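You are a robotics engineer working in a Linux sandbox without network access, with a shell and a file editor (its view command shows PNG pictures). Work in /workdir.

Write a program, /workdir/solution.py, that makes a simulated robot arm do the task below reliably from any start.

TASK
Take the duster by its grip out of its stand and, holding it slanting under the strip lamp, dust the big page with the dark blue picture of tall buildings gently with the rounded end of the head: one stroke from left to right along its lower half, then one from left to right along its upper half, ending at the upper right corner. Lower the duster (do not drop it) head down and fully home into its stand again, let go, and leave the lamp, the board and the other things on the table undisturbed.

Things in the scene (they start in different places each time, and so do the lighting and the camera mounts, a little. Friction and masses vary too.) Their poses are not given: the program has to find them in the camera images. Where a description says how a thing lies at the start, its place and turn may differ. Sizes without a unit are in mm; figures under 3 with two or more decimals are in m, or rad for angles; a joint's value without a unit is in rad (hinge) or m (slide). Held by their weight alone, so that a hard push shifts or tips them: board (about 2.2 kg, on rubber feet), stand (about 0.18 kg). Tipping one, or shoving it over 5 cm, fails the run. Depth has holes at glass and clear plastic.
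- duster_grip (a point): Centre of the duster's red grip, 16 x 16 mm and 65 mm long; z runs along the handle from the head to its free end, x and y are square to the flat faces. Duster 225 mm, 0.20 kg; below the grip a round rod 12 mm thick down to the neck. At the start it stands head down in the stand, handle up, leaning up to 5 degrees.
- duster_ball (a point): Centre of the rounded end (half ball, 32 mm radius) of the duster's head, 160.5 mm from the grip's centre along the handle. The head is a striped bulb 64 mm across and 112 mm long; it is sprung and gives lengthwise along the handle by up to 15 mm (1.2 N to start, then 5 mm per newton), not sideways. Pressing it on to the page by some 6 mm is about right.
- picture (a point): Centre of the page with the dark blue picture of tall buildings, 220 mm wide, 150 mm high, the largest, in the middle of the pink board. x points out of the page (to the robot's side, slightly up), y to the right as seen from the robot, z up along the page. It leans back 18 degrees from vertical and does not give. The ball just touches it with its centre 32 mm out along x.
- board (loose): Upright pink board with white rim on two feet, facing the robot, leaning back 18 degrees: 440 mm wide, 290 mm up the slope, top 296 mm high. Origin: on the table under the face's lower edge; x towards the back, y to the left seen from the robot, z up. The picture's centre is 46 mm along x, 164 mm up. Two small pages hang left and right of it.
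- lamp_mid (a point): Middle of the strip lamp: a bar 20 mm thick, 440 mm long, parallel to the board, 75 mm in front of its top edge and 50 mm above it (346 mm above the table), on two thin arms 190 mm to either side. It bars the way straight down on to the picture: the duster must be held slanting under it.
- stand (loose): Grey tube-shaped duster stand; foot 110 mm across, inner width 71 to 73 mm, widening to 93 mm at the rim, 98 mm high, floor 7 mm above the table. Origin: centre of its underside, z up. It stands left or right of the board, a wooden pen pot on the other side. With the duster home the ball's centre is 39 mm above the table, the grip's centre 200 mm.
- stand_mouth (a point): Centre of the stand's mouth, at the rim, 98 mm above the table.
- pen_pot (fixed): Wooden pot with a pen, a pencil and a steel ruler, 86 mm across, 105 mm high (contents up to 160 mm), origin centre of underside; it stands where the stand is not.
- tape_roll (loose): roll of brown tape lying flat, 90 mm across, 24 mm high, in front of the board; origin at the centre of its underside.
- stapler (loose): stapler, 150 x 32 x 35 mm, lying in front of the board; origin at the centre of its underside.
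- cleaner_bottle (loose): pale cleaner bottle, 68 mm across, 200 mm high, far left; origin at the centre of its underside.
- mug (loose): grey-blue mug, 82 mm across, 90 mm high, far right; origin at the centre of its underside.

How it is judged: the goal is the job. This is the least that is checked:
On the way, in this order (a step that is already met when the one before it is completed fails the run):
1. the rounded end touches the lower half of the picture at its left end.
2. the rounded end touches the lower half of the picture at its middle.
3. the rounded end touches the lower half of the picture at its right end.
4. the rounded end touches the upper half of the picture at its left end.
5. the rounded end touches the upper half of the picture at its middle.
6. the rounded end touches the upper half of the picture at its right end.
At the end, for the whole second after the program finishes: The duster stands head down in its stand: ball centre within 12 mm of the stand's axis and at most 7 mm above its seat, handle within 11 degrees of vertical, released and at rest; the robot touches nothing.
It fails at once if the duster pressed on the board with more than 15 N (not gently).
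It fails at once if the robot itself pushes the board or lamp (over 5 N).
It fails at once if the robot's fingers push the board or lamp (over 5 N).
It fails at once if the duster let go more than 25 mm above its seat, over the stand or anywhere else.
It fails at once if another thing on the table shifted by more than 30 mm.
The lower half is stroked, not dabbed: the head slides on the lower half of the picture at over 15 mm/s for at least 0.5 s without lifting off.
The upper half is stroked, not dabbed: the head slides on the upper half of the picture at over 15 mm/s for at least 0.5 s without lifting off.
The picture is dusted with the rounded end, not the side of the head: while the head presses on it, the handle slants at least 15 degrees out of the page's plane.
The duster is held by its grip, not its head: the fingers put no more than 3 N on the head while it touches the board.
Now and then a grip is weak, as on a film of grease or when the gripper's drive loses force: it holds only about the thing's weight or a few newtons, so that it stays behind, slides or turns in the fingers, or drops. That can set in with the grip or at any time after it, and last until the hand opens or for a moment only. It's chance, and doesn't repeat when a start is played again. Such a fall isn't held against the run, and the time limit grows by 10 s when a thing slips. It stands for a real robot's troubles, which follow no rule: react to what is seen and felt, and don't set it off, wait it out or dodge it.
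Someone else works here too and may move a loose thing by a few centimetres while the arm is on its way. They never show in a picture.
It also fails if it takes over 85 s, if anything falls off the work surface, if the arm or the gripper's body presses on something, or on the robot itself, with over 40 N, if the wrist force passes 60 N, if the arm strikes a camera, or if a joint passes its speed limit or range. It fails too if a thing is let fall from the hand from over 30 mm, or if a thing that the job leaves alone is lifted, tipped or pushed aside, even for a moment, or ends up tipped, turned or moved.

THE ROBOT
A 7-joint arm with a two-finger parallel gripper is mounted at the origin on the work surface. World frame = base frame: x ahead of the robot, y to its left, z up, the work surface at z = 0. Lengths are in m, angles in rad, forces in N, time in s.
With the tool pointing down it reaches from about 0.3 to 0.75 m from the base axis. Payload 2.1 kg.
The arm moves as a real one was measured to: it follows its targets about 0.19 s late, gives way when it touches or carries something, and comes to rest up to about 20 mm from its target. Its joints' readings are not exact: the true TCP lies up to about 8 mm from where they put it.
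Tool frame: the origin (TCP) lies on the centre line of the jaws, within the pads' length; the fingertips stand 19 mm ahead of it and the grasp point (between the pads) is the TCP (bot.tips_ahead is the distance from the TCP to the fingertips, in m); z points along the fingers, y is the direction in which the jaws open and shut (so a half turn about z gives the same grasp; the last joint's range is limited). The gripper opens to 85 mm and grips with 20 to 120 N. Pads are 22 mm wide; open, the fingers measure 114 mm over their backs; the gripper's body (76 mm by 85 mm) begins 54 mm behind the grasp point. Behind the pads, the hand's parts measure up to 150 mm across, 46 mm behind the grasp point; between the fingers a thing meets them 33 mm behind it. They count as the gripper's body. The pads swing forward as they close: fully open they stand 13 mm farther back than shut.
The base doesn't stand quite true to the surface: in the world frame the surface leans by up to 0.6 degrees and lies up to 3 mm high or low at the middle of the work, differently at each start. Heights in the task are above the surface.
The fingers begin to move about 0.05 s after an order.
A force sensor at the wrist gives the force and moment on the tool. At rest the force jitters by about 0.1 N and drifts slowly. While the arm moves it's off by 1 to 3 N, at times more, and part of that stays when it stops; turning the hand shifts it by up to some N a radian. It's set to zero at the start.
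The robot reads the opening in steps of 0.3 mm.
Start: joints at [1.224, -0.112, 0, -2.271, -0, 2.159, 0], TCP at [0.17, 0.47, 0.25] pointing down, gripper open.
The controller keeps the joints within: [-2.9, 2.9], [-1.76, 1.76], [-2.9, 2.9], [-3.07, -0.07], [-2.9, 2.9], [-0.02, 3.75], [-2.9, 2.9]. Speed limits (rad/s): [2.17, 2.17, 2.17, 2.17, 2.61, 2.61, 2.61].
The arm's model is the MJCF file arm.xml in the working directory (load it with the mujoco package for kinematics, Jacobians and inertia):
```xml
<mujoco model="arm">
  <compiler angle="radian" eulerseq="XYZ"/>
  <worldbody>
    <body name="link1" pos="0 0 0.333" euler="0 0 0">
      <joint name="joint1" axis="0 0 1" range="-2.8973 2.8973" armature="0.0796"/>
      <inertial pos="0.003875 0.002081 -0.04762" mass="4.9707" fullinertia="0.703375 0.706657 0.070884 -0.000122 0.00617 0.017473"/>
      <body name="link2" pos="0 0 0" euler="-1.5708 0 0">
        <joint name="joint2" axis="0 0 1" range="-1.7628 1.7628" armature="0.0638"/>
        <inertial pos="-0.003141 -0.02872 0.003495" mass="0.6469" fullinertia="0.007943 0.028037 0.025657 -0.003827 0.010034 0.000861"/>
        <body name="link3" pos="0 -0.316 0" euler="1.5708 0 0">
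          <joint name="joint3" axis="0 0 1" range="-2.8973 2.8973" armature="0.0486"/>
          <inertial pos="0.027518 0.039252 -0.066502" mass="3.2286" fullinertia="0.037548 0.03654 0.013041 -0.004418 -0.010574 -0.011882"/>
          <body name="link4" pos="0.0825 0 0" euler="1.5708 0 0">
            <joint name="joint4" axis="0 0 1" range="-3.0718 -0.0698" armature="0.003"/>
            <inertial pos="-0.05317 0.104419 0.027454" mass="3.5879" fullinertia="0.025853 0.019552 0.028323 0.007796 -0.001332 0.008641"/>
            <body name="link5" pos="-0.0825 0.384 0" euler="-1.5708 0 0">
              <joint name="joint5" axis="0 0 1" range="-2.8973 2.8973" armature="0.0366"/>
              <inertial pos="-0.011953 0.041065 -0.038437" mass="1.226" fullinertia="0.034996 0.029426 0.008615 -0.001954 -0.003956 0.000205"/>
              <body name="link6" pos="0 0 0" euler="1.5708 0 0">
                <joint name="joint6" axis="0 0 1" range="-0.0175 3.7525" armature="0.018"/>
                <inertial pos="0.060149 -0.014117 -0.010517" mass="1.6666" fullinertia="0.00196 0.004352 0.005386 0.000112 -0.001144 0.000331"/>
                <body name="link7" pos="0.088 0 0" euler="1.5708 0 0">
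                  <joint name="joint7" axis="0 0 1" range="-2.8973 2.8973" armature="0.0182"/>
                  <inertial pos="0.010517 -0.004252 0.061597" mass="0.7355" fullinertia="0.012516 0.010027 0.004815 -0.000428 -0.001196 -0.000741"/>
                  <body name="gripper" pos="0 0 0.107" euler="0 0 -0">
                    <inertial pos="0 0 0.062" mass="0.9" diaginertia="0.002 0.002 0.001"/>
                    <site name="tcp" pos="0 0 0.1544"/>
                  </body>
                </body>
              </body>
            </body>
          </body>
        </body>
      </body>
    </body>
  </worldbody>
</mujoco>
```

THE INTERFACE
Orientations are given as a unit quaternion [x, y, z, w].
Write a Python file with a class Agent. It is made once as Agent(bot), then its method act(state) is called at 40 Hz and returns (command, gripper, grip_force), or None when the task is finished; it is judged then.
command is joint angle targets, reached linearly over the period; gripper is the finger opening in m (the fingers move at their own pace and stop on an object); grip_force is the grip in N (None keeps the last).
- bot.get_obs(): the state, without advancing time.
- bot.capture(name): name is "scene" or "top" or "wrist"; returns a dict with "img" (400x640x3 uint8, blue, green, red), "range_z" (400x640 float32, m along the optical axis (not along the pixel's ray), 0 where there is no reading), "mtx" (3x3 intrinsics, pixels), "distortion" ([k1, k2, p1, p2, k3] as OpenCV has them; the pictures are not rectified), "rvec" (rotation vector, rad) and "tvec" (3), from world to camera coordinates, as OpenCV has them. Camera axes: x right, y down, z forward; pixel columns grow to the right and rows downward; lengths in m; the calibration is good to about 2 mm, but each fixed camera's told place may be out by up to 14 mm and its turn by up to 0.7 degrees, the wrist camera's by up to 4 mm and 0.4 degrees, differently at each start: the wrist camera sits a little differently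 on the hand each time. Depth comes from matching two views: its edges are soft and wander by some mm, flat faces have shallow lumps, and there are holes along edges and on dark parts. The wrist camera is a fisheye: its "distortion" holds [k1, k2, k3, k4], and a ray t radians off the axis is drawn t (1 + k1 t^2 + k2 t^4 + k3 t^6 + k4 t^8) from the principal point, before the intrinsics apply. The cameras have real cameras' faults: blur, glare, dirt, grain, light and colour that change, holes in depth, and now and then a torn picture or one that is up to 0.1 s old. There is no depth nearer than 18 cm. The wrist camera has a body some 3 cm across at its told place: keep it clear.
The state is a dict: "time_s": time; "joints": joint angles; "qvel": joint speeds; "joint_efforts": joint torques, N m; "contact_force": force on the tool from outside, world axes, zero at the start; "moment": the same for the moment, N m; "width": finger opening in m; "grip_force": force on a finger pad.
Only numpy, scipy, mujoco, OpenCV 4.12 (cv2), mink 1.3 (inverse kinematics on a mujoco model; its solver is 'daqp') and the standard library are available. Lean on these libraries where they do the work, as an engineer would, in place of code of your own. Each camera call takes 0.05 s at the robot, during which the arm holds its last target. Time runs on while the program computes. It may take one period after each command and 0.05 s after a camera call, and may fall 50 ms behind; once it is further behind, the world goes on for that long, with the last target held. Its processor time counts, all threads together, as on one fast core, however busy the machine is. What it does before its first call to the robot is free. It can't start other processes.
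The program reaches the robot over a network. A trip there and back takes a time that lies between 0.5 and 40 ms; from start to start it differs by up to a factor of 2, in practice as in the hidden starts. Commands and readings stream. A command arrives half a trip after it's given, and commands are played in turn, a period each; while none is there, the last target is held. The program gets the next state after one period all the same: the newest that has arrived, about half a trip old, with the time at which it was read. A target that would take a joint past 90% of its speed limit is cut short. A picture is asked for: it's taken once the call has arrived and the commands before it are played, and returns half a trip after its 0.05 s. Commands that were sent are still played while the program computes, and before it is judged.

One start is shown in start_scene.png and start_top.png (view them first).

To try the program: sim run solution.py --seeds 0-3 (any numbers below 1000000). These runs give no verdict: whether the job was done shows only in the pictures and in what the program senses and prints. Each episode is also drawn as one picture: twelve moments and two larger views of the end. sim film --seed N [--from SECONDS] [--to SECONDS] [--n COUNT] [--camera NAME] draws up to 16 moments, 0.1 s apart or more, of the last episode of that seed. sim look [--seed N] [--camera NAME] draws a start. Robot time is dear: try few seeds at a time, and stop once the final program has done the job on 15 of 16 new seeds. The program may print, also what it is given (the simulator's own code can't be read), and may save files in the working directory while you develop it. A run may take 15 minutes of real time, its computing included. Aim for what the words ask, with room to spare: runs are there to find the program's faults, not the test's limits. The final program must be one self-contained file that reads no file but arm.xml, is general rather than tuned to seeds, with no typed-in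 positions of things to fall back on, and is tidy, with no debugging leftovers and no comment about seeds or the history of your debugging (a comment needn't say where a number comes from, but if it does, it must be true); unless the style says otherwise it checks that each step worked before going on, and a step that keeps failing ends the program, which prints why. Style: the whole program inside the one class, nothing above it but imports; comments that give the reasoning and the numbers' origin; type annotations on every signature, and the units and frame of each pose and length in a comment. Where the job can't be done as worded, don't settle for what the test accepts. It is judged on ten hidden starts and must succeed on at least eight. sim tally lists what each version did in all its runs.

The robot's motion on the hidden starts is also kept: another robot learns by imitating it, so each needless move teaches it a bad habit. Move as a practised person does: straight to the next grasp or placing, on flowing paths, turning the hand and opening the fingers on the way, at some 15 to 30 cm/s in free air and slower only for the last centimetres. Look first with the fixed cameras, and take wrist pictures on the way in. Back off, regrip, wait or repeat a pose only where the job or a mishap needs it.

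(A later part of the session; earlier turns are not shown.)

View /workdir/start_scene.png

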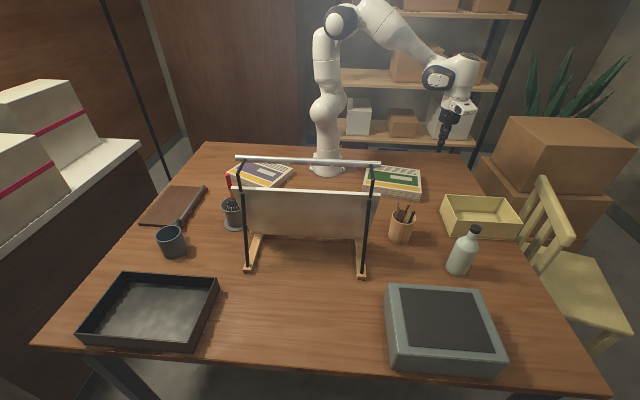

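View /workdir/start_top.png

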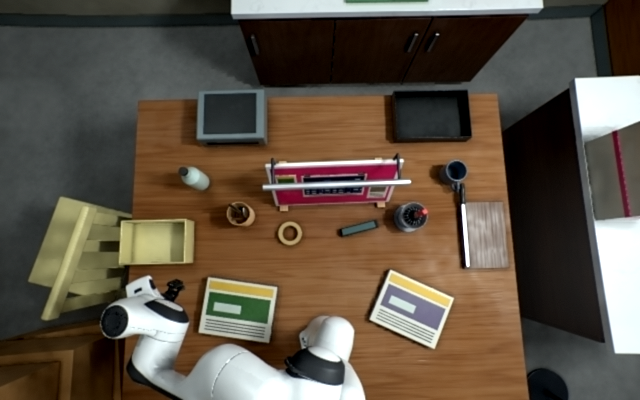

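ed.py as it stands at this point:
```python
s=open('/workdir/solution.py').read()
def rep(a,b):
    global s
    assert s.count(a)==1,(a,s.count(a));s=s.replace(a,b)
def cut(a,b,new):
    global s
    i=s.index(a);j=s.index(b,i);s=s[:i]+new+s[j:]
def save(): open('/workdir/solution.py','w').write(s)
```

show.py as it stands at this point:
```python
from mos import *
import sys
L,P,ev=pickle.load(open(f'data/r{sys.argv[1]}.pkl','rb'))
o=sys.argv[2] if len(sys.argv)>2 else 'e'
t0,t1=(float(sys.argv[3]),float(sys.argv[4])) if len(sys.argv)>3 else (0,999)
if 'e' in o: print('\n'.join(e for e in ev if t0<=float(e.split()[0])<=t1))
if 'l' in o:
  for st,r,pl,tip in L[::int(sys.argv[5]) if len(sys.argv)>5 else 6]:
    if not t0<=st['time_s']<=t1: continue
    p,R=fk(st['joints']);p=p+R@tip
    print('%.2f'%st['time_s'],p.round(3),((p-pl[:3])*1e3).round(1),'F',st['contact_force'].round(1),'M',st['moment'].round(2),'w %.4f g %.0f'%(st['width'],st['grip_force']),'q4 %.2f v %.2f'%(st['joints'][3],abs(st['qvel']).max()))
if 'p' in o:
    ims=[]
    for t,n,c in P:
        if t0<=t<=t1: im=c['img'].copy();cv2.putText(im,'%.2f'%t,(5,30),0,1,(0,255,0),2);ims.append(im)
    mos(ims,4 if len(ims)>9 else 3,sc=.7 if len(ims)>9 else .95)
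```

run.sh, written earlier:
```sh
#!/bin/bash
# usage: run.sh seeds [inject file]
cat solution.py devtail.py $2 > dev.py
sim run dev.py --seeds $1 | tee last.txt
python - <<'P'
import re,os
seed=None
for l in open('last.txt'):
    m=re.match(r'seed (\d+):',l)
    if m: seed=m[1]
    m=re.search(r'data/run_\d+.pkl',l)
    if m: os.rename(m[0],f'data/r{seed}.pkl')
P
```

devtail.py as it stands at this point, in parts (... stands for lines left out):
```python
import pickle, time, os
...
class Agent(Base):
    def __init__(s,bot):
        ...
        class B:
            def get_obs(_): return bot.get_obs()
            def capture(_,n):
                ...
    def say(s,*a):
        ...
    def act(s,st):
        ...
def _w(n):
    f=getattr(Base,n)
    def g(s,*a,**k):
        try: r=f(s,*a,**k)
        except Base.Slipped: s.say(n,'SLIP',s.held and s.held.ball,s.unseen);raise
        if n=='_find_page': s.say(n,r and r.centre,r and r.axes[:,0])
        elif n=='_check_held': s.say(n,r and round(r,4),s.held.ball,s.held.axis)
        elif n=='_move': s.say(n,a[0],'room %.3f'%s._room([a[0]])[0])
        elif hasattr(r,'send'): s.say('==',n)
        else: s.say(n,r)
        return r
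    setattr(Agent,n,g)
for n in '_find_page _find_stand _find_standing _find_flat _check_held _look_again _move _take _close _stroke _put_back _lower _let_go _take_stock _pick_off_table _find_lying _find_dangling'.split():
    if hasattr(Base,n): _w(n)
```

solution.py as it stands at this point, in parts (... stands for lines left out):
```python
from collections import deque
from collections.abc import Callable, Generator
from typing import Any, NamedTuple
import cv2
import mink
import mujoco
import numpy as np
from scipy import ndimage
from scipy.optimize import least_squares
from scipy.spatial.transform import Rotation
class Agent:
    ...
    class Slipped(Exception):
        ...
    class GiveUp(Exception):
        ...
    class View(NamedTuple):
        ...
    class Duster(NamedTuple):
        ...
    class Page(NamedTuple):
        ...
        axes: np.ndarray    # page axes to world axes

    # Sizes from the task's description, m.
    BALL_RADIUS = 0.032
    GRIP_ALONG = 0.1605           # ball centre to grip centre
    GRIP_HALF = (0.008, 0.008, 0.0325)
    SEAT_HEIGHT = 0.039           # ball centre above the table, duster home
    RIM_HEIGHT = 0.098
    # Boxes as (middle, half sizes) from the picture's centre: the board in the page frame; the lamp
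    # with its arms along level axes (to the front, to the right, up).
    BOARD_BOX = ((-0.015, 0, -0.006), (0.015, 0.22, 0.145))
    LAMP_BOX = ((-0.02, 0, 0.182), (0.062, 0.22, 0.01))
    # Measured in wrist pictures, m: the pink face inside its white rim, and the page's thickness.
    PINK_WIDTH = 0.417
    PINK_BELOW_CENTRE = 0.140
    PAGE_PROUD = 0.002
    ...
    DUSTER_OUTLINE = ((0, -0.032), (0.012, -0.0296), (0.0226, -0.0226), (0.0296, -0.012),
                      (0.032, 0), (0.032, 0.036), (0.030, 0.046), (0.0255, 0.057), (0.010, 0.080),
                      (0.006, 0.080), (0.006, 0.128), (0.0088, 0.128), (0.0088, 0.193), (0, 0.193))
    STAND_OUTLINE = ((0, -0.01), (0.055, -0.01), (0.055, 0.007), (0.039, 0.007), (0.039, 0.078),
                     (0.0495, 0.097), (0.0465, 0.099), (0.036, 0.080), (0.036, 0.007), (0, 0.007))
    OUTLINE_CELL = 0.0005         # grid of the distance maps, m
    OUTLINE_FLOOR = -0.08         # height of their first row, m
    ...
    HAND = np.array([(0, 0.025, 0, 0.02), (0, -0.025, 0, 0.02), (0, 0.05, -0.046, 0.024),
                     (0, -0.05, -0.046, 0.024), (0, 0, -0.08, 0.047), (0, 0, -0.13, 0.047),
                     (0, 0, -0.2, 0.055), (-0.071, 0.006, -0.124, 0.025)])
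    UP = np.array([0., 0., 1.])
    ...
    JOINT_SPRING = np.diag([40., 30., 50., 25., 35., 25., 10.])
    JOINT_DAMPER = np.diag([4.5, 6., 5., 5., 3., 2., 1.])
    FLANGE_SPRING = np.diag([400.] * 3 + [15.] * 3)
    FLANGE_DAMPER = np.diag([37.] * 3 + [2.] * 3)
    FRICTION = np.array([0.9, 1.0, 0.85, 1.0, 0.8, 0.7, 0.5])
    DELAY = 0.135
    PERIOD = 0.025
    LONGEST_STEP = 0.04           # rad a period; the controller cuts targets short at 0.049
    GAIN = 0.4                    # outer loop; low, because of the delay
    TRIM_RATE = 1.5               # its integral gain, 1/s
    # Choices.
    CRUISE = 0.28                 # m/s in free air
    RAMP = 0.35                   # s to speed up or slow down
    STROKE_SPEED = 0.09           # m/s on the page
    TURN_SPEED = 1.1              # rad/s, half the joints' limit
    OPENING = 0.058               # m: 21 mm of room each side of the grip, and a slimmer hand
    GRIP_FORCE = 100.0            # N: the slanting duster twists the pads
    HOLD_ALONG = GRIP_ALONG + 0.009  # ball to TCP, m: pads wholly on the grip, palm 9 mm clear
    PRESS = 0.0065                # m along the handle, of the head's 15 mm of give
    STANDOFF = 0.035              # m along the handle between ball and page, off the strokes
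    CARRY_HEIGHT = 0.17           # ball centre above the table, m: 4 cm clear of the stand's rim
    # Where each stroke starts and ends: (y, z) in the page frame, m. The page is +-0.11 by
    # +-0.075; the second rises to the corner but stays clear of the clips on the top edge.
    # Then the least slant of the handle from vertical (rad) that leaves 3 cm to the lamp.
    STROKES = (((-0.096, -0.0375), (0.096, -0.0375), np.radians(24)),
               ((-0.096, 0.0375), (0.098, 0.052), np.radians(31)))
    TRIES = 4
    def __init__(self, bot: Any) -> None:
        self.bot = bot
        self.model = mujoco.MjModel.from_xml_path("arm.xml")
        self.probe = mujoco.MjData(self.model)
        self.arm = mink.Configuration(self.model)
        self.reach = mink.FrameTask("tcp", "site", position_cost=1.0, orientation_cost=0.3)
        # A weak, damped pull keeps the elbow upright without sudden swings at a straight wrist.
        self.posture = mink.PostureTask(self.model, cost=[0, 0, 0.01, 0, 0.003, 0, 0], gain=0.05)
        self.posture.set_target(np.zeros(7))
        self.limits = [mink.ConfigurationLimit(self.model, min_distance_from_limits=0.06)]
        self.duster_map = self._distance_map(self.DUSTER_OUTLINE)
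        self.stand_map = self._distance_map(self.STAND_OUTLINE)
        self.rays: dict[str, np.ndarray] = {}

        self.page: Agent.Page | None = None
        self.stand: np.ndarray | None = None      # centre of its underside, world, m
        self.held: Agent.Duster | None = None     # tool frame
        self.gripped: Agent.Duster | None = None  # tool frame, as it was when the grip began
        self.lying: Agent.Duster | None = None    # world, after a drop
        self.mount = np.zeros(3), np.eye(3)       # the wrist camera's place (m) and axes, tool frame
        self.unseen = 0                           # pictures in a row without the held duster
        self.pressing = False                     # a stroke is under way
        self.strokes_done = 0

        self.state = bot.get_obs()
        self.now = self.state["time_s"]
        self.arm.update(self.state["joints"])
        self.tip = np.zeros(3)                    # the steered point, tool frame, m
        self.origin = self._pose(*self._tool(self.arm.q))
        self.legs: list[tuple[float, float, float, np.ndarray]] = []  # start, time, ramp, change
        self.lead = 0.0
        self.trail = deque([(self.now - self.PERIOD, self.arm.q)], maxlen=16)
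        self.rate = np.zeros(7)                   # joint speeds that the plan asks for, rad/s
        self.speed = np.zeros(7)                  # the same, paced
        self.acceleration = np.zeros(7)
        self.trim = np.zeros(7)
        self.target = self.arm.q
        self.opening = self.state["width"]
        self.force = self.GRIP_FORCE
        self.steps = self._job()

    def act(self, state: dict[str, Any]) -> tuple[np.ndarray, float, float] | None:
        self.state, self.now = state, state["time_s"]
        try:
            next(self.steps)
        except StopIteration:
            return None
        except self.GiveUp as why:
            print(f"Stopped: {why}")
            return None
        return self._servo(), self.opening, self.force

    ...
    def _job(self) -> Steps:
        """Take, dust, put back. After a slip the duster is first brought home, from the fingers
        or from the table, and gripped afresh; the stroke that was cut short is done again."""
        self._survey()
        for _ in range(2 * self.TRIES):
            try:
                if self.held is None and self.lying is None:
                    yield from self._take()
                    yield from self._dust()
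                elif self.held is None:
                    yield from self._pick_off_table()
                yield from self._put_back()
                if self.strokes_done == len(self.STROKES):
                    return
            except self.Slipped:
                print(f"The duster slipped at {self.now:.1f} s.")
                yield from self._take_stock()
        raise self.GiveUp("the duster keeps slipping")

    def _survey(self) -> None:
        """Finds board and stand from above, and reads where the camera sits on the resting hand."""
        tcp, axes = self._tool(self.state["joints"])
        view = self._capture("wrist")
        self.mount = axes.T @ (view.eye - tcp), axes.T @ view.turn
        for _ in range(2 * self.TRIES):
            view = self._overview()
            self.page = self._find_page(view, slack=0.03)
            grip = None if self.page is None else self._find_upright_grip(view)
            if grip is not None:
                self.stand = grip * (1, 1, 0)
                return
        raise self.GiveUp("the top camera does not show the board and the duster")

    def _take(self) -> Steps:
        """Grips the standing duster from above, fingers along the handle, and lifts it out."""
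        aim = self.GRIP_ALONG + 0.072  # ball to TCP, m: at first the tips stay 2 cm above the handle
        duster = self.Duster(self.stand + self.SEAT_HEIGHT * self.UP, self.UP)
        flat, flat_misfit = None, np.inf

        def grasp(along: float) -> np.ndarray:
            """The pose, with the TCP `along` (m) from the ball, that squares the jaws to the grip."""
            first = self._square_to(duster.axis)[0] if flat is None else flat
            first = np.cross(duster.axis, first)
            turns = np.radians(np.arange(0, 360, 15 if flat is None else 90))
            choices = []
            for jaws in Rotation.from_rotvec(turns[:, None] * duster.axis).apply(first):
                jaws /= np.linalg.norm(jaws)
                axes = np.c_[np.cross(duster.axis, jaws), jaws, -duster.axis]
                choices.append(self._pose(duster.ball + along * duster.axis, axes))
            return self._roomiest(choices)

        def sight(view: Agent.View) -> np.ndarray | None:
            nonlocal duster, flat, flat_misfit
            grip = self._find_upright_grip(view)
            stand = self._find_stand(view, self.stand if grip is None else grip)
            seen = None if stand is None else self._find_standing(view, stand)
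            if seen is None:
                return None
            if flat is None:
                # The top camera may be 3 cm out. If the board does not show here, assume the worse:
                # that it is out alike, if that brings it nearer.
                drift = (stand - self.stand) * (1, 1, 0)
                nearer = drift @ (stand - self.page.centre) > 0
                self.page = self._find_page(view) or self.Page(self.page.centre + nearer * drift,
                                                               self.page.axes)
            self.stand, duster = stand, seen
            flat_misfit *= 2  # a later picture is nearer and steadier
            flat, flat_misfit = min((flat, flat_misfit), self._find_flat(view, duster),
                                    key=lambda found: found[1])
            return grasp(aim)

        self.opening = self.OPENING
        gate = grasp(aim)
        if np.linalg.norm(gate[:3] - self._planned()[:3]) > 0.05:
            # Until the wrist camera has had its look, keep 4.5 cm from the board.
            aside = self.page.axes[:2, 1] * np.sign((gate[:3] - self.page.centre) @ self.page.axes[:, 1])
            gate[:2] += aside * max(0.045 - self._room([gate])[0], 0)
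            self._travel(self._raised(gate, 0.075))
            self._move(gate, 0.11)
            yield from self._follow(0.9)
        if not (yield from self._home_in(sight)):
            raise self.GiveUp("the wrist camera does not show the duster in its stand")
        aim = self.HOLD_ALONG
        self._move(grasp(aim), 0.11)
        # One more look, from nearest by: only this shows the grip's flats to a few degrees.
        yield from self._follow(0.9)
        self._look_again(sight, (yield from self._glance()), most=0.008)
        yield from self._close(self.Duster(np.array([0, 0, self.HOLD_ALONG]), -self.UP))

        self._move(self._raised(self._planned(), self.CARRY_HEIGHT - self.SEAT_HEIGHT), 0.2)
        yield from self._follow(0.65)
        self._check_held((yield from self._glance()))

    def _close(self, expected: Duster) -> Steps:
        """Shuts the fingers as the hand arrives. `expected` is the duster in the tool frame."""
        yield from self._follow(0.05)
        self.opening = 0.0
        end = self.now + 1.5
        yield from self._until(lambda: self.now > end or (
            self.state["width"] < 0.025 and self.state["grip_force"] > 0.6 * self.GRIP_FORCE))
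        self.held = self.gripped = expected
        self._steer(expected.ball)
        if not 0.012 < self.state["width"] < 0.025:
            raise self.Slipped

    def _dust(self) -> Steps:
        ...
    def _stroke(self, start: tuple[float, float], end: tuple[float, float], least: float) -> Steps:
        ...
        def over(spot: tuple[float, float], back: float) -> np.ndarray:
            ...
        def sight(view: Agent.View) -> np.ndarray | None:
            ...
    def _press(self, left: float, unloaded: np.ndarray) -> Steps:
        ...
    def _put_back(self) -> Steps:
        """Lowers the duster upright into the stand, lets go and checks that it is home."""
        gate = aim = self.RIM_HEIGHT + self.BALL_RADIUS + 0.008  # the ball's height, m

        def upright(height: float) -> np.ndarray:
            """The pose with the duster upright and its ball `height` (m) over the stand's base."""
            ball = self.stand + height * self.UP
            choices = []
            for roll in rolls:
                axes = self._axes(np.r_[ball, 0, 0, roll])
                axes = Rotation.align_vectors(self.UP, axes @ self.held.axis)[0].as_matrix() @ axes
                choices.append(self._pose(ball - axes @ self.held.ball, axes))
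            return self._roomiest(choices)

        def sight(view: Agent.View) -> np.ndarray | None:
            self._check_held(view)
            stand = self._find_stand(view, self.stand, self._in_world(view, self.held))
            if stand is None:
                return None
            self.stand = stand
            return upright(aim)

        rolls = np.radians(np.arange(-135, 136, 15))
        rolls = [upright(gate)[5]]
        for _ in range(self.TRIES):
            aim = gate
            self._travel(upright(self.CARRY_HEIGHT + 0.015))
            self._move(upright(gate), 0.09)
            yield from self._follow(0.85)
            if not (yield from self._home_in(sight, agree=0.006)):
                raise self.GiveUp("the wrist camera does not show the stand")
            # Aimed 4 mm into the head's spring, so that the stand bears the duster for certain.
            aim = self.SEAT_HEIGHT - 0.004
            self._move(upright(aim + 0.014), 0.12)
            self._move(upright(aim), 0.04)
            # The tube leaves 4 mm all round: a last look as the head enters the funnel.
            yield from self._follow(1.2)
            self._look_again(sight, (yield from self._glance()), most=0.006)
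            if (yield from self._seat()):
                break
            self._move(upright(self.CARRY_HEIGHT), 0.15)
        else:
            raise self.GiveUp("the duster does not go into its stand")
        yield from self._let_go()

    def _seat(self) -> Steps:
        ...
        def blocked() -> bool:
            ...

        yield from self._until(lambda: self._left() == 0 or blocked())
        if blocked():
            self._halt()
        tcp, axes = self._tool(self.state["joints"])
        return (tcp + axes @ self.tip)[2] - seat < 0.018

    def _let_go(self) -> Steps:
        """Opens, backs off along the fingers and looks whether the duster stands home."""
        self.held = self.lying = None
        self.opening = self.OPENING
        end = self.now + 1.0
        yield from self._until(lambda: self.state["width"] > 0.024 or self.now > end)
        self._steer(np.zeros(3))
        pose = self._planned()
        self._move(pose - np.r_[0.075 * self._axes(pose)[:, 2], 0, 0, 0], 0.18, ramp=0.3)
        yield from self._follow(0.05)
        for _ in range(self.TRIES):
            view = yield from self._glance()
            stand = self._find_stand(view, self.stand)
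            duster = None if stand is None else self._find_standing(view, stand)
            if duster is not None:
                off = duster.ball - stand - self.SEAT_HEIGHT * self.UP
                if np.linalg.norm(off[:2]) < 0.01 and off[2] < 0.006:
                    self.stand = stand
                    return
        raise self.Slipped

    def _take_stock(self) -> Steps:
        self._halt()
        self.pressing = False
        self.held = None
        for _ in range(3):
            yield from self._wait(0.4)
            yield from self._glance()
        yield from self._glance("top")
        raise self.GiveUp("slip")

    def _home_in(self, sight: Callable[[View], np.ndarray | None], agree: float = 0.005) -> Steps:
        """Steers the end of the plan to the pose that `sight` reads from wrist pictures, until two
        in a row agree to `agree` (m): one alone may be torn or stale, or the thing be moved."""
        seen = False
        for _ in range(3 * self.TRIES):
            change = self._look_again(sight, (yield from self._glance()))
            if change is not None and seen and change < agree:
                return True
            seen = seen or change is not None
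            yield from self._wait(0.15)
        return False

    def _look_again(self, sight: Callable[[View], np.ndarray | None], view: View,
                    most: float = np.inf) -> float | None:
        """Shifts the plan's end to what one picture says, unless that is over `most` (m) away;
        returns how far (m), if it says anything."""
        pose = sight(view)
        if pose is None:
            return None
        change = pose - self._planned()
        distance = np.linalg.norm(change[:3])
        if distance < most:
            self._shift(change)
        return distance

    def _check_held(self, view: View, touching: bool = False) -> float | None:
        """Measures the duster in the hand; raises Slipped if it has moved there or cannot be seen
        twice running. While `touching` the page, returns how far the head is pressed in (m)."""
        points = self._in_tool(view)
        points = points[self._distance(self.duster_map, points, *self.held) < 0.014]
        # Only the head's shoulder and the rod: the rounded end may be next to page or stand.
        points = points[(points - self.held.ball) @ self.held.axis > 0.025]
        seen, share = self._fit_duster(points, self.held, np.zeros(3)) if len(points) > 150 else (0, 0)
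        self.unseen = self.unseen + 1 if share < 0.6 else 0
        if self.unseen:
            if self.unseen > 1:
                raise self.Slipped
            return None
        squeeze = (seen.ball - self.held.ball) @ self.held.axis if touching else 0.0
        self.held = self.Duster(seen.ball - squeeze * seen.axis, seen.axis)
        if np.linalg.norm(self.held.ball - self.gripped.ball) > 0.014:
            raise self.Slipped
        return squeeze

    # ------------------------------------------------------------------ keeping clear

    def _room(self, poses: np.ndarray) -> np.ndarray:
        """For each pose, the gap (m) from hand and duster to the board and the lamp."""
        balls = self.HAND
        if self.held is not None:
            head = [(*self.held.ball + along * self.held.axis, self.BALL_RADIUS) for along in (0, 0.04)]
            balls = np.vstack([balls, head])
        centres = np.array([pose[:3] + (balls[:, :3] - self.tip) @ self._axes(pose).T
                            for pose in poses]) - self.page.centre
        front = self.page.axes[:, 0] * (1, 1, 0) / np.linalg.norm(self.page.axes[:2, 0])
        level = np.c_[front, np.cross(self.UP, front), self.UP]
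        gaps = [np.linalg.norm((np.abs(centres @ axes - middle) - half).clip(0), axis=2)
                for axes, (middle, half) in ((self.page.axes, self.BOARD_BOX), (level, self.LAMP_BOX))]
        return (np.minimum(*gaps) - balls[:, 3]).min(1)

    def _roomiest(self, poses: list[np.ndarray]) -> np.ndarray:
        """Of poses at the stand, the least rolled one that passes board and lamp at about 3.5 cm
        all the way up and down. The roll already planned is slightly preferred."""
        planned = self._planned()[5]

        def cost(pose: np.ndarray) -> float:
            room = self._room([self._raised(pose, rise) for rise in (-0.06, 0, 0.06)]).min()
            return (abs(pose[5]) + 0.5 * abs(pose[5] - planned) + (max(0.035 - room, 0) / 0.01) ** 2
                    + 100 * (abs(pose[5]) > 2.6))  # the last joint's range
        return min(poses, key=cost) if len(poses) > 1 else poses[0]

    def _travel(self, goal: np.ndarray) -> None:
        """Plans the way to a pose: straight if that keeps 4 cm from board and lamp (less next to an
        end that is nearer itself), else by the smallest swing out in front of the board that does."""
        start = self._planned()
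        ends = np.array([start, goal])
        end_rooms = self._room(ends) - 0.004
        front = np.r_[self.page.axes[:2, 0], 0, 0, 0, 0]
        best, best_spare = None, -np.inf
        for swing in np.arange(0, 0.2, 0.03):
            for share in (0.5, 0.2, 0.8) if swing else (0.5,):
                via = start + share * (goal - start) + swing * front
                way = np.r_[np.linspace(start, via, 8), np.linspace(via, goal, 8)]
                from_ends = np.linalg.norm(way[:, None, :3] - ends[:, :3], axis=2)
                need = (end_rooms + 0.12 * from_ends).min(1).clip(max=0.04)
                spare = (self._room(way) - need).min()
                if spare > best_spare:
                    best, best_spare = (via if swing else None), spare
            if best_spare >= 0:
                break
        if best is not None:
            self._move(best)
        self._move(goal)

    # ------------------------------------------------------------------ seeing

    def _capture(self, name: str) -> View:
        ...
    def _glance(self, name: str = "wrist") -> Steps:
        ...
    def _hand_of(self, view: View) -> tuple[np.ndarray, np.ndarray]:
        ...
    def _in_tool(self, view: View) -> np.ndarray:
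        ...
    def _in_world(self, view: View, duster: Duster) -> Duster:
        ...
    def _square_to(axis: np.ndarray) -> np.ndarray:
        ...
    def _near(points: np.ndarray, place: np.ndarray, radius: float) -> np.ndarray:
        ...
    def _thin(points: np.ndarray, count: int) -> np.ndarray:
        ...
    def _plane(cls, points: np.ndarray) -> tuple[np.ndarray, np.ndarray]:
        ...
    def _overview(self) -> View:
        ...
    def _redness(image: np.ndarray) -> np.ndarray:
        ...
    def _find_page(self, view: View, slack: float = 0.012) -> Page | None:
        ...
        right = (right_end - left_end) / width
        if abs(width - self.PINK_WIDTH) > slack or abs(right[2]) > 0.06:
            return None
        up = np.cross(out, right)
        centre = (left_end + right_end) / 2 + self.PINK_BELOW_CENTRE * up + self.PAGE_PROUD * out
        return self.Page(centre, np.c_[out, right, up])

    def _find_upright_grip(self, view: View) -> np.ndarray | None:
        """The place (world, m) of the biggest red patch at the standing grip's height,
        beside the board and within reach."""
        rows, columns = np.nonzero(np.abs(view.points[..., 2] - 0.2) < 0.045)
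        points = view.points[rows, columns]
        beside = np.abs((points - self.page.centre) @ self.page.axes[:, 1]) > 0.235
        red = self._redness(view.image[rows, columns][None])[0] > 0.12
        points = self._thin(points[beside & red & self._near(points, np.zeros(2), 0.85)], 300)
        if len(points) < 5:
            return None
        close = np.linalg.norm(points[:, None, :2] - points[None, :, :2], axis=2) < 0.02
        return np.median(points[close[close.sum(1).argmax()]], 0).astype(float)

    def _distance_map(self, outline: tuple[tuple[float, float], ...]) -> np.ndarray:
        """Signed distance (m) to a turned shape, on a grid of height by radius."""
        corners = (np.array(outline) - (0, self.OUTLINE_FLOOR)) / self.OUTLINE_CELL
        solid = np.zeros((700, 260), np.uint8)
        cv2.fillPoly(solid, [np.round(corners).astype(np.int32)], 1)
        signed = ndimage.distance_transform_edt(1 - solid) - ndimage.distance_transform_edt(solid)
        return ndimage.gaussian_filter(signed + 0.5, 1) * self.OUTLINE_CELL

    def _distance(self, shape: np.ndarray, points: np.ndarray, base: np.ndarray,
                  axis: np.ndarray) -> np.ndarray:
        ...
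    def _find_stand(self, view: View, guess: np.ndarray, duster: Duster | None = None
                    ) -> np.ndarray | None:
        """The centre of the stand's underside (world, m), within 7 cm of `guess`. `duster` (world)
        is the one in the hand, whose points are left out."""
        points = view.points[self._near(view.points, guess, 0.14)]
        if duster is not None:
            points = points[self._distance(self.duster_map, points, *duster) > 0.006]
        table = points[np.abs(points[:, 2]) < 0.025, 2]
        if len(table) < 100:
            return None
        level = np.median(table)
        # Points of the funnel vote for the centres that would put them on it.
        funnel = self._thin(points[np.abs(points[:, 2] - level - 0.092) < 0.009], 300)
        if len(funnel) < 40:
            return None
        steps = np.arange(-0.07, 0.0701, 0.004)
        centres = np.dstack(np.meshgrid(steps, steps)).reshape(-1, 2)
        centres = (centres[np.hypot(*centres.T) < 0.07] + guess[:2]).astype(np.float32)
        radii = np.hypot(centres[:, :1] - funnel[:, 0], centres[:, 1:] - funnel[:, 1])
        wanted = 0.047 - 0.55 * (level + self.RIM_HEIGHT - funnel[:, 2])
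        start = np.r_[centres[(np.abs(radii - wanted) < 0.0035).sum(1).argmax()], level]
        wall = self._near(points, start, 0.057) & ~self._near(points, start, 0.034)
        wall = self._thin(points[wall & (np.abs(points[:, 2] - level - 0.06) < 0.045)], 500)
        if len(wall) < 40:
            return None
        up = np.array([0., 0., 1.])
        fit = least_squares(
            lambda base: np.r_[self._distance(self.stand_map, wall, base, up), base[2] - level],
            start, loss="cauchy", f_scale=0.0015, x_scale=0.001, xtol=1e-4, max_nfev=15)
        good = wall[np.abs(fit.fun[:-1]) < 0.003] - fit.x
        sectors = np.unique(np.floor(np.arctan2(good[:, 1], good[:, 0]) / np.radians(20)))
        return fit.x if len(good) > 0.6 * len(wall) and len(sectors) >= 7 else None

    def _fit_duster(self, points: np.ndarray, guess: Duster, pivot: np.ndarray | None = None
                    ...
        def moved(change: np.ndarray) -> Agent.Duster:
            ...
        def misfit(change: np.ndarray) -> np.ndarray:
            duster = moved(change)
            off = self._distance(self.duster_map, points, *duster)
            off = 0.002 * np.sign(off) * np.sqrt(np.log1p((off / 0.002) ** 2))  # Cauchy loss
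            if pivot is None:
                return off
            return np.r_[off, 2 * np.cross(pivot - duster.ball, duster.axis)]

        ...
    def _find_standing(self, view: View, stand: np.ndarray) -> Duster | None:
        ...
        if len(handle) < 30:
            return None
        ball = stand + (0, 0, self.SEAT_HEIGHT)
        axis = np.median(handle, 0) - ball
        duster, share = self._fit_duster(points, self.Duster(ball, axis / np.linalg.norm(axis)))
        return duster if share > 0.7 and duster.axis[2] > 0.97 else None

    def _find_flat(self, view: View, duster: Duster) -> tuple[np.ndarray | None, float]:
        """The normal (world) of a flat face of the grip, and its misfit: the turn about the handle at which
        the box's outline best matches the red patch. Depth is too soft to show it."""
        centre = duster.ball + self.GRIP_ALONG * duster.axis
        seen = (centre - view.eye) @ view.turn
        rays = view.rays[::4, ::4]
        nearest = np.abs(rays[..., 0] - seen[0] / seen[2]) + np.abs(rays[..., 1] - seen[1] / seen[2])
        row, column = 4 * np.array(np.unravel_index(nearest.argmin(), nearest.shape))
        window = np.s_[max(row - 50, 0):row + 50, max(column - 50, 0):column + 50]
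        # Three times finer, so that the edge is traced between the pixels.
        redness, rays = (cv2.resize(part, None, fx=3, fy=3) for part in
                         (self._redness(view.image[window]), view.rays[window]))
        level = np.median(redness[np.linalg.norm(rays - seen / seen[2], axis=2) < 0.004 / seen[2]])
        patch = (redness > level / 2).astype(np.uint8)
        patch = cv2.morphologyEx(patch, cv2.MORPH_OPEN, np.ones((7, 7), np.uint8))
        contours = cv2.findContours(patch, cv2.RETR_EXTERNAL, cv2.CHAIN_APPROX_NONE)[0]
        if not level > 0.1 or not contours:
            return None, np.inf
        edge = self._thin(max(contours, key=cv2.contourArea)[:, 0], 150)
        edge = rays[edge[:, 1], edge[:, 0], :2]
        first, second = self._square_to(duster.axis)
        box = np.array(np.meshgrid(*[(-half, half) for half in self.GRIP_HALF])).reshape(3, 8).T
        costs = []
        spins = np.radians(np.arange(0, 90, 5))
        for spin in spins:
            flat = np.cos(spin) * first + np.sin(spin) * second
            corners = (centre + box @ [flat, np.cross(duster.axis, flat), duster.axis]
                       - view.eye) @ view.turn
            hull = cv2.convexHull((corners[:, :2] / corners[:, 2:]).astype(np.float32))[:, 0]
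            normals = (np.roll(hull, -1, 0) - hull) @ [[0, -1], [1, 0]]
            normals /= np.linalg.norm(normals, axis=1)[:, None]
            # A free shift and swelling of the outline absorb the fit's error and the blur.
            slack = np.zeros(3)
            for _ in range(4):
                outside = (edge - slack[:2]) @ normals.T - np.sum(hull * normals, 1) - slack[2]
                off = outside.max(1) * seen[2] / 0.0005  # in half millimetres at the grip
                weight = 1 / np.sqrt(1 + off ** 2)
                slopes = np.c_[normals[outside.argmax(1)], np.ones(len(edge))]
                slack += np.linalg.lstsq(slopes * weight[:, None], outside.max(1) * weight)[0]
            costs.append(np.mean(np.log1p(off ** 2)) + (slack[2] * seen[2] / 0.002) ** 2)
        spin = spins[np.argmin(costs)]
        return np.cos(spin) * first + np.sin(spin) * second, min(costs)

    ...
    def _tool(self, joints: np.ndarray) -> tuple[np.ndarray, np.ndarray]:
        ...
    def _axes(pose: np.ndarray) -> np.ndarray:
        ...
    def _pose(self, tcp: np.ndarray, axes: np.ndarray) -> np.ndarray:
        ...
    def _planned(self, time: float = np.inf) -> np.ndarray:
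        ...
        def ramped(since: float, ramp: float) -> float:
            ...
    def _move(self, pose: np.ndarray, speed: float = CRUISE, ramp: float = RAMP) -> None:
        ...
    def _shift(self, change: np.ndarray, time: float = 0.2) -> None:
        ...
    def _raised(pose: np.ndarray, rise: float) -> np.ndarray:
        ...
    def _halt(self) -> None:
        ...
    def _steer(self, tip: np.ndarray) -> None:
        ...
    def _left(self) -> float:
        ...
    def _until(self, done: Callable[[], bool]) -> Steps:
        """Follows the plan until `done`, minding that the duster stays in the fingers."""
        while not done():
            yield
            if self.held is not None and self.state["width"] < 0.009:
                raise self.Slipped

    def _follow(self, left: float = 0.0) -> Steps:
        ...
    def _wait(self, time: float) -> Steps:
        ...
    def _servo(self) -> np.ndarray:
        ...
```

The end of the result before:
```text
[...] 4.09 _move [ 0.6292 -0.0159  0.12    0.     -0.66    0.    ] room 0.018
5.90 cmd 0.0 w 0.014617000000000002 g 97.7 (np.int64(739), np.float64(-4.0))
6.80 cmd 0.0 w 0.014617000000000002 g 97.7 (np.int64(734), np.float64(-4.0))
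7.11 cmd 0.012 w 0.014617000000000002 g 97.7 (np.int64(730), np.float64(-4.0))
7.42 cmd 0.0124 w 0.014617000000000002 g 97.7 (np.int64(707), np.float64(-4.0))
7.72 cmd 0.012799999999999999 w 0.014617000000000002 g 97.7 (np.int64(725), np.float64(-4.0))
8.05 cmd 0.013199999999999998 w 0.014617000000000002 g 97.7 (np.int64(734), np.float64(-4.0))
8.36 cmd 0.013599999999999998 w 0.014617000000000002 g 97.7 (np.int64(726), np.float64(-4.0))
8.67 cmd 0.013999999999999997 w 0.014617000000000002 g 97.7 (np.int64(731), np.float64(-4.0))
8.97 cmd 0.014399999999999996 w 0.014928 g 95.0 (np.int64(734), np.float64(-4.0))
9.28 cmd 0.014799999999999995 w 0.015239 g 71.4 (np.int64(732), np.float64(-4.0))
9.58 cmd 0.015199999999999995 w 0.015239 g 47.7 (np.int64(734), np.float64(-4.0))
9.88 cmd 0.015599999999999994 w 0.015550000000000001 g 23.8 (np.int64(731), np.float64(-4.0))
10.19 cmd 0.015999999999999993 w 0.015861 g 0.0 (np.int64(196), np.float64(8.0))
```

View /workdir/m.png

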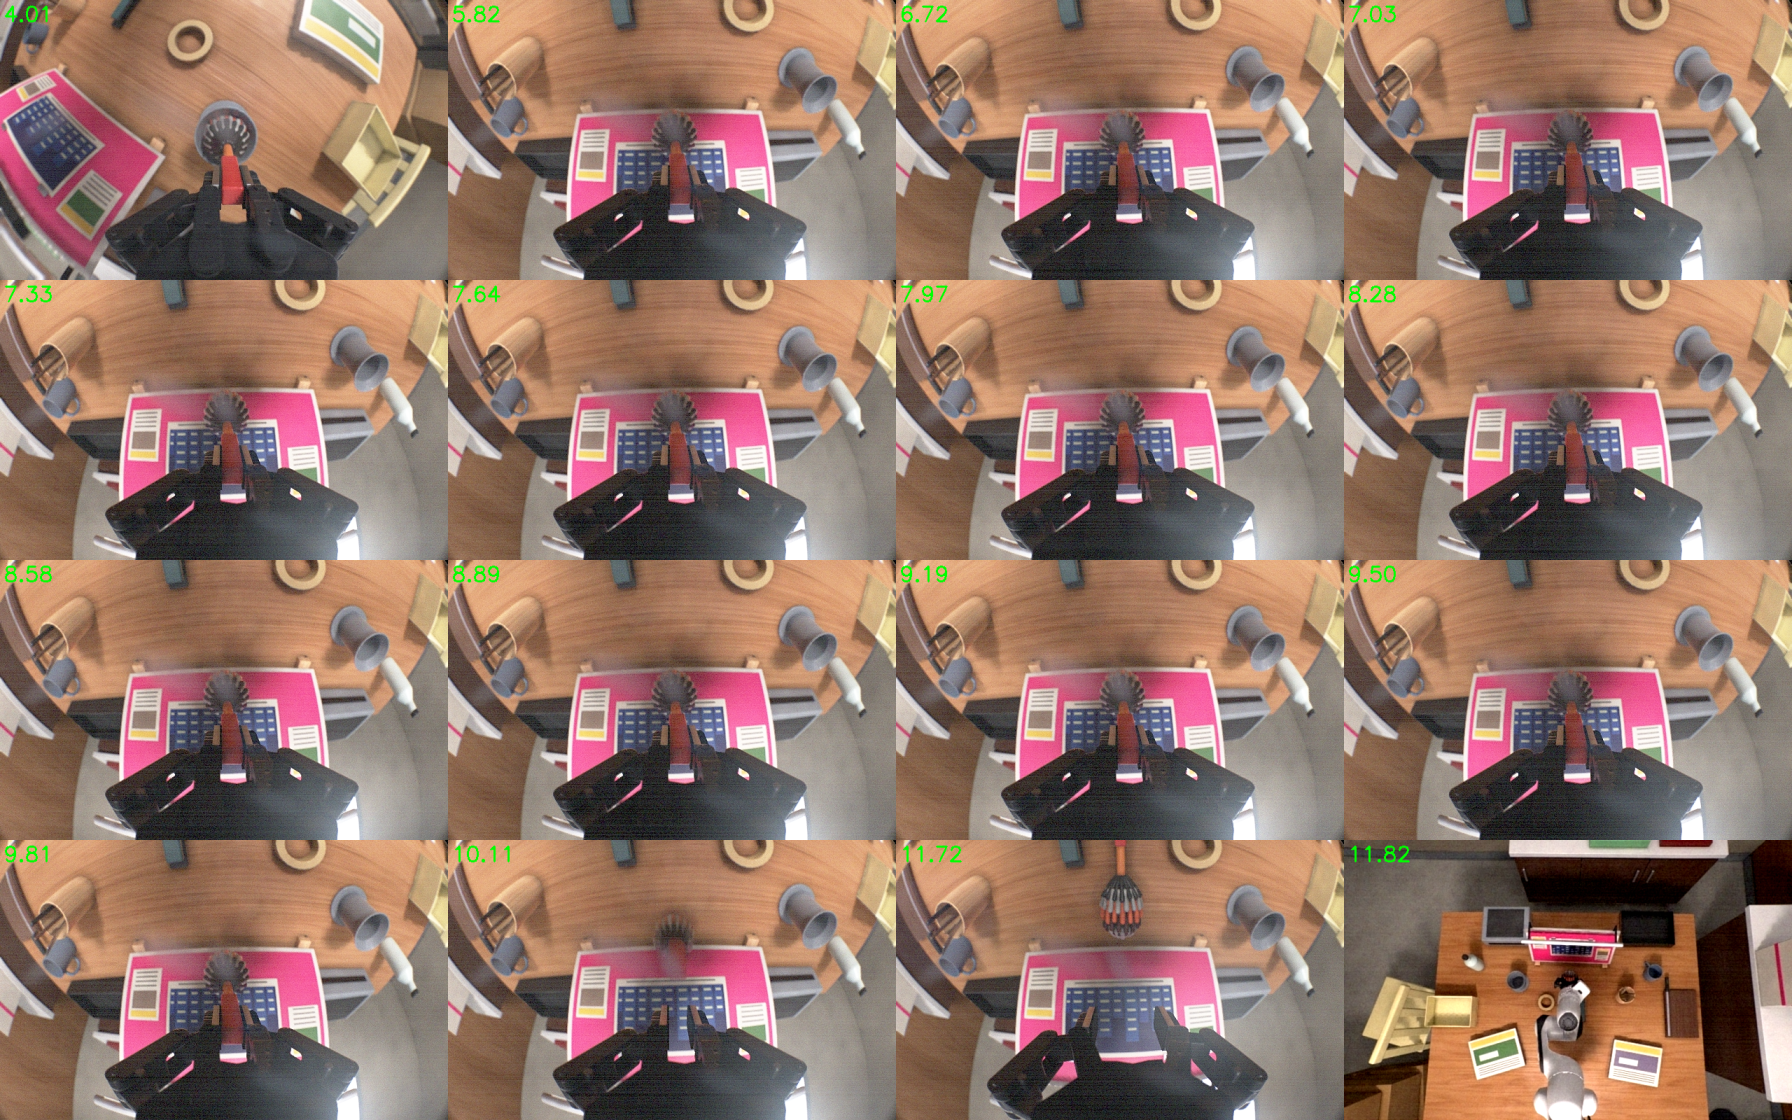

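```bash
cd /workdir; python - <<'E'
from ed import *
cut("        self._survey()\n","    def _survey","""        self._survey()
        for _ in range(2 * self.TRIES):
            try:
                if self.lying is not None:
                    yield from self._pick_off_table()
                elif self.held is None:
                    yield from self._take()
                    yield from self._dust()
                yield from self._put_back()
            except self.Slipped:
                print(f"The duster slipped at {self.now:.1f} s.")
                yield from self._take_stock()
            if self.held is None:
                home = yield from self._locate()
                if home and self.strokes_done == len(self.STROKES):
                    return
        raise self.GiveUp("the duster keeps slipping or will not stand home")

""")
rep("""        yield from self._close(self.Duster(np.array([0, 0, self.HOLD_ALONG]), -self.UP))
""","""        yield from self._close(self.Duster(np.array([0, 0, self.HOLD_ALONG]), -self.UP))
        self.gripped = self.held
""")
rep("        self.held = self.gripped = expected\n","        self.held = expected\n")
rep("""        rolls = np.radians(np.arange(-135, 136, 15))
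""","""        self.gripped = None  # from here on, wherever it hangs in the fingers will do
        rolls = np.radians(np.arange(-135, 136, 15))
""")
cut("            aim = gate\n","            # Aimed 4 mm","""            aim = gate
            ball = self._planned()[:3]
            away = not self._near(ball, self.stand, 0.02)
            if away:
                self._travel(upright(self.CARRY_HEIGHT + 0.015))
                self._move(upright(gate), 0.09)
            # After a slip on the way out the head may be in the stand still.
            if away or ball[2] > self.stand[2] + gate:
                yield from self._follow(0.85)
                if not (yield from self._home_in(sight, agree=0.006)):
                    raise self.GiveUp("the wrist camera does not show the stand")
""")
rep("""        rolls = [upright(gate)[5]]
""","""        inside = self._near(self._planned(), self.stand, 0.02)
        rolls = [(self._planned() if inside else upright(gate))[5]]
""")
cut("    def _let_go","    def _home_in","""    def _let_go(self) -> Steps:
        \"\"\"Opens and backs off along the fingers.\"\"\"
        self.held = None
        self.opening = self.OPENING
        end = self.now + 1.0
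        yield from self._until(lambda: self.state["width"] > 0.024 or self.now > end)
        yield from self._follow()
        self._steer(np.zeros(3))
        pose = self._planned()
        self._move(pose - np.r_[0.075 * self._axes(pose)[:, 2], 0, 0, 0], 0.18, ramp=0.3)
        yield from self._follow(0.05)

    def _locate(self) -> Steps:
        \"\"\"With the hand empty, finds the duster in its stand or on the table; True if it is home.\"\"\"
        if self._near(self._planned(), self.stand, 0.17):
            standing = False
            for _ in range(self.TRIES):
                view = yield from self._glance()
                stand = self._find_stand(view, self.stand)
                duster = None if stand is None else self._find_standing(view, stand)
                if duster is not None:
                    self.stand, standing = stand, True
                    off = duster.ball - stand - self.SEAT_HEIGHT * self.UP
                    # Resting on the tube's wall, it leans 8 degrees at most.
                    if (np.hypot(*off[:2]) < 0.01 and off[2] < 0.006
                            and duster.axis[2] > np.cos(np.radians(10))):
                        return True
            if standing:
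                return False
        # It has fallen. From high up, a little back from the spot, the camera sees all round it.
        spot = self._planned()[:2]
        reach = np.linalg.norm(spot)
        self._travel(np.r_[spot / reach * max(reach - 0.05, 0.36), 0.38, 0, 0, 0])
        yield from self._follow()
        for _ in range(self.TRIES):
            yield from self._wait(0.2)
            view = yield from self._glance()
            last, self.lying = self.lying, self._find_lying(view)
            if last and self.lying and np.linalg.norm(last.ball - self.lying.ball) < 0.005:
                return False
            if self.lying is None and self._find_grip(view, 0.155, 0.245) is not None:
                return False
        raise self.GiveUp("the fallen duster cannot be found at rest")

    def _take_stock(self) -> Steps:
        \"\"\"After a slip: stops, leaves the page, and sees whether the duster is still in the hand.\"\"\"
        self._halt()
        self.gripped = None
        held, self.held = self.held, None
        if self.pressing:
            self.pressing = False
            self._move(self._planned() + np.r_[0.03 * self.page.axes[:, 0], 0, 0, 0], 0.1)
        yield from self._follow()
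        for _ in range(self.TRIES):
            if self.state["width"] < 0.009:
                break
            seen = self._find_in_hand((yield from self._glance()))
            if seen is not None:
                held = seen
                break
        if self.state["width"] < 0.009:
            self.opening = self.OPENING
            self._steer(np.zeros(3))
            yield from self._wait(0.4)  # the fingers open, the duster comes to rest
        else:
            self.held, self.opening, self.unseen = held, 0.0, 0
            self._steer(held.ball)

    def _pick_off_table(self) -> Steps:
        \"\"\"Pinches the lying duster's grip from above and lifts it so lightly held that it swings
        head down between the pads; then grips hard.\"\"\"
        duster, self.lying = self.lying, None
        grip = duster.ball + (self.GRIP_ALONG + 0.004) * duster.axis
        jaws = np.cross(self.UP, duster.axis)
        jaws /= np.linalg.norm(jaws)

        def leaning(tcp: np.ndarray, lean: float) -> np.ndarray:
            \"\"\"The less rolled pose at `tcp` (world, m), fingers `lean` (rad) towards the head.\"\"\"
            fingers = Rotation.from_rotvec(lean * jaws).apply(-self.UP)
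            return min((self._pose(tcp, np.c_[np.cross(y, fingers), y, fingers])
                        for y in (jaws, -jaws)), key=lambda pose: abs(pose[5]))

        self.opening = 0.04  # slim, for the things that may lie next to it
        above = leaning(grip + 0.11 * self.UP, 0)
        if self._room([above, leaning(grip, 0)]).min() < 0.008 or np.hypot(*grip[:2]) < 0.28:
            raise self.GiveUp("the fallen duster lies where the hand cannot get at it")
        self._travel(above)
        yield from self._follow(0.3)
        view = yield from self._glance()
        table = self._table_level(view.points[self._near(view.points, grip, 0.15)])
        grip[2] = max(grip[2], (table or 0.0) + self.bot.tips_ahead + 0.002)
        self._move(leaning(grip + 0.015 * self.UP, 0), 0.12)
        self._move(leaning(grip, 0), 0.04)
        yield from self._follow()
        axes = self._axes(self._planned())
        yield from self._close(self.Duster(axes.T @ (duster.ball - grip), axes.T @ duster.axis))
        self._steer(np.zeros(3))

        def pinch() -> bool:
            \"\"\"Eases the opening towards the light pinch; the pads give 1 mm for 60 N.\"\"\"
            self.opening += 0.12 * (self.state["grip_force"] - self.PINCH) / 60e3
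            return abs(self.state["grip_force"] - self.PINCH) < 0.3

        self.opening = self.state["width"]
        end = self.now + 2.5
        yield from self._until(lambda: pinch() or self.now > end)
        # Friction stops the swing some 20 degrees short of hanging, so the hand leans to meet it;
        # that needs 0.38 m of reach for the elbow.
        reach = np.hypot(*grip[:2])
        top = leaning(np.r_[grip[:2] * max(0.38 / reach, 1), 0.31], np.radians(20))
        self._move(top, 0.13, ramp=0.5)
        yield from self._follow()
        self.opening = 0.0
        yield from self._wait(0.3)
        for _ in range(self.TRIES):
            seen = self._find_in_hand((yield from self._glance()))
            if seen is not None:
                self.held = seen
                self._steer(seen.ball)
                return
        raise self.GiveUp("the wrist camera does not show the duster hanging in the hand")

""")
cut("        points = self._in_tool(view)\n","        self.unseen = self.unseen","""        seen = self._fit_held(self._in_tool(view), self.held)
        if seen is None:
            seen = self._find_in_hand(view)
""")
rep("self.unseen + 1 if share < 0.6 else 0","self.unseen + 1 if seen is None else 0")
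rep("""        if np.linalg.norm(self.held.ball - self.gripped.ball) > 0.014:
""","""        if self.gripped and (np.linalg.norm(self.held.ball - self.gripped.ball) > 0.014
                             or not -0.006 < squeeze < 0.02):
""")
rep("""            if self.held is not None and self.state["width"] < 0.009:
                raise self.Slipped
""","""            if self.held and self.state["width"] < 0.009:
                raise self.Slipped
            if self.gripped and self.state["grip_force"] < 0.2 * self.GRIP_FORCE:
                raise self.Slipped
""")
rep("np.r_[off, 2 * np.cross","np.r_[off, 0.7 * np.cross")
cut("    def _find_upright_grip","    def _distance_map","""    def _find_grip(self, view: View, low: float, high: float) -> np.ndarray | None:
        \"\"\"The place (world, m) of the reddest patch between two heights (m), off the board and
        within reach.\"\"\"
        level = (view.points[..., 2] > low) & (view.points[..., 2] < high)
        level &= self._near(view.points, np.zeros(2), 0.85) & (view.points[..., 0] > 0.2)
        if not level.any():
            return None
        redness = self._redness(view.image[level][None])[0] - 0.12
        points, redness = view.points[level][redness > 0], redness[redness > 0]
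        middle, half = self.BOARD_BOX
        free = (np.abs((points - self.page.centre) @ self.page.axes - middle) - half).max(1) > 0.015
        points, redness = self._thin(points[free], 400), self._thin(redness[free], 400)
        if len(points) < 5:
            return None
        close = np.linalg.norm(points[:, None, :2] - points[None, :, :2], axis=2) < 0.04
        return np.median(points[close[(close @ redness ** 2).argmax()]], 0).astype(float)

    @staticmethod
    def _table_level(points: np.ndarray) -> float | None:
        \"\"\"The table's height (world, m) among points of which most low ones lie on it.\"\"\"
        low = points[np.abs(points[:, 2]) < 0.025, 2]
        return float(np.median(low)) if len(low) > 100 else None

""")
s=__import__('ed').s
rep("else self._find_upright_grip(view)","else self._find_grip(view, *self.STANDING_GRIP)")
rep("grip = self._find_upright_grip(view)","grip = self._find_grip(view, *self.STANDING_GRIP)")
rep("self._find_grip(view, 0.155, 0.245)","self._find_grip(view, *self.STANDING_GRIP)")
rep("    RIM_HEIGHT =","    STANDING_GRIP = (0.155, 0.245)  # heights between which it is then, with 12 mm to spare\n    RIM_HEIGHT =")
rep("""        table = points[np.abs(points[:, 2]) < 0.025, 2]
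        if len(table) < 100:
            return None
        level = np.median(table)
""","""        level = self._table_level(points)
        if level is None:
            return None
""")
rep("    def _find_flat(","""    def _fit_held(self, points: np.ndarray, guess: Duster) -> Duster | None:
        \"\"\"The duster in the hand near `guess`, from depth points; all in the tool frame.\"\"\"
        points = points[self._distance(self.duster_map, points, *guess) < 0.014]
        # Only the head's shoulder and the rod: the rounded end may be next to page or stand.
        points = points[(points - guess.ball) @ guess.axis > 0.025]
        if len(points) < 400:
            return None
        duster, share = self._fit_duster(points, guess, np.zeros(3))
        return duster if share > 0.65 else None

    def _likeliest(self, points: np.ndarray, guesses: list[Duster]) -> Duster:
        \"\"\"The guess on whose surface most of the points lie.\"\"\"
        points = self._thin(points, 1500)
        return max(guesses, key=lambda guess: np.sum(
            np.abs(self._distance(self.duster_map, points, *guess)) < 0.005))

    def _find_in_hand(self, view: View) -> Duster | None:
        \"\"\"The duster (tool frame), however it has turned and slid between the pads.\"\"\"
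        points = self._in_tool(view)
        guesses = [self.Duster(along * down, -down)
                   for turn in np.radians(np.arange(-60, 31, 5))
                   for down in [np.array([np.sin(turn), 0, np.cos(turn)])]
                   for along in np.arange(0.155, 0.216, 0.01)]
        duster = self._fit_held(points, self._likeliest(points, guesses))
        return duster and self._fit_held(points, duster)

    def _find_lying(self, view: View) -> Duster | None:
        \"\"\"The duster (world) with its head on the table: sought all round the red grip.\"\"\"
        grip = self._find_grip(view, -0.01, 0.12)
        if grip is None:
            return None
        points = view.points[self._near(view.points, grip, 0.22)]
        table = self._table_level(points)
        if table is None:
            return None
        points = points[(points[:, 2] > table + 0.007) & (points[:, 2] < 0.15)]
        grip[2] -= self.GRIP_HALF[0]
        rise = (grip[2] - table - self.BALL_RADIUS) / self.GRIP_ALONG
        axes = [np.r_[np.sqrt(1 - rise ** 2) * np.array([np.cos(turn), np.sin(turn)]), rise]
                for turn in np.radians(np.arange(0, 360, 4))]
        duster = self._likeliest(points, [self.Duster(grip - along * axis, axis) for axis in axes
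                                          for along in (0.145, self.GRIP_ALONG, 0.175)])
        for margin in (0.015, 0.008):
            near = points[self._distance(self.duster_map, points, *duster) < margin]
            if len(near) < 300:
                return None
            duster, share = self._fit_duster(near, duster)
        return duster if share > 0.7 and duster.ball[2] - table > 0.025 else None

    def _find_flat(""")
rep("    HOLD_ALONG =","    PINCH = 4.5                   # N a pad: bears the duster's 2 N, but lets it swing\n    HOLD_ALONG =")
rep("self.opening, self.force","self.opening, self.GRIP_FORCE");rep("        self.force = self.GRIP_FORCE\n","")
save()
E
sed -i 's/_find_dangling/_find_in_hand _find_grip _locate/' devtail.py
cat > mkinj.py <<'E'
import sys
# test-only faults: mode, trigger phase, delay, pad force, duration
trig,delay,force,dur=sys.argv[1],*map(float,sys.argv[2:5])
open('inj.py','w').write(f'''
def INJECT(s,st,r):
    if not hasattr(s,'t_inj') and ({trig}): s.t_inj=s.now+{delay};s.off=False
    if hasattr(s,'t_inj') and s.now>s.t_inj and not s.off:
        if r[1]>.03 or s.now>s.t_inj+{dur}: s.off=True;return r
        s.w_inj=getattr(s,'w_inj',st['width']+st['grip_force']/73e3)
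        return r[0],(.016-{force}/59.5e3),r[2]
    return r
''')
E
python mkinj.py s.pressing 1.8 -20 .4; ./run.sh 6-6 inj.py; python show.py 6 ep 6.5 99 | cut -c1-150
```

```text
seed 6: ran (12.46 s)
  peaks (forces smoothed over 0.04 s; joint_speed as a share of its limit): {'wrist_N': 5.44, 'joint_speed': 0.58}
  printed:
    The duster slipped at 7.0 s.
    Traceback (most recent call last):
      File "/workdir/dev.py", line 1115, in act
        try: r=super().act(st)
               ~~~~~~~~~~~^^^^
      File "/workdir/dev.py", line 161, in act
        next(self.steps)
        ~~~~^^^^^^^^^^^^
      File "/workdir/dev.py", line 178, in _job
        yield from self._pick_off_table()
      File "/workdir/dev.py", line 505, in _pick_off_table
        grip[2] = max(grip[2], (table or 0.0) + self.bot.tips_ahead + 0.002)
                                                ^^^^^^^^^^^^^^^^^^^
    AttributeError: 'B' object has no attribute 'tips_ahead'
    
    data/run_217829167.pkl t=11.2 strokes 0
seed 6 drawn, picture: /workdir/pics/film_22_6.png
1 run
6.98 == _take_stock
6.98 _move [ 0.6301 -0.0194  0.1609  0.     -0.6632  0.    ] room 0.120
8.08 == _locate
8.08 _move [ 0.4759 -0.0146  0.38    0.      0.      0.    ] room 0.151
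9.72 _find_grip [ 0.385  -0.0536  0.0271]
9.72 _find_lying Duster(ball=array([ 0.5418, -0.0313,  0.0514]), axis=array([-0.9732, -0.1342, -0.1869]))
10.02 _find_grip [ 0.3865 -0.0531  0.0268]
10.02 _find_lying Duster(ball=array([ 0.5418, -0.0307,  0.0517]), axis=array([-0.9727, -0.1358, -0.1881]))
10.02 == _pick_off_table
10.02 _move [ 0.3818 -0.053   0.1307  0.      0.      0.2767] room 0.217
```

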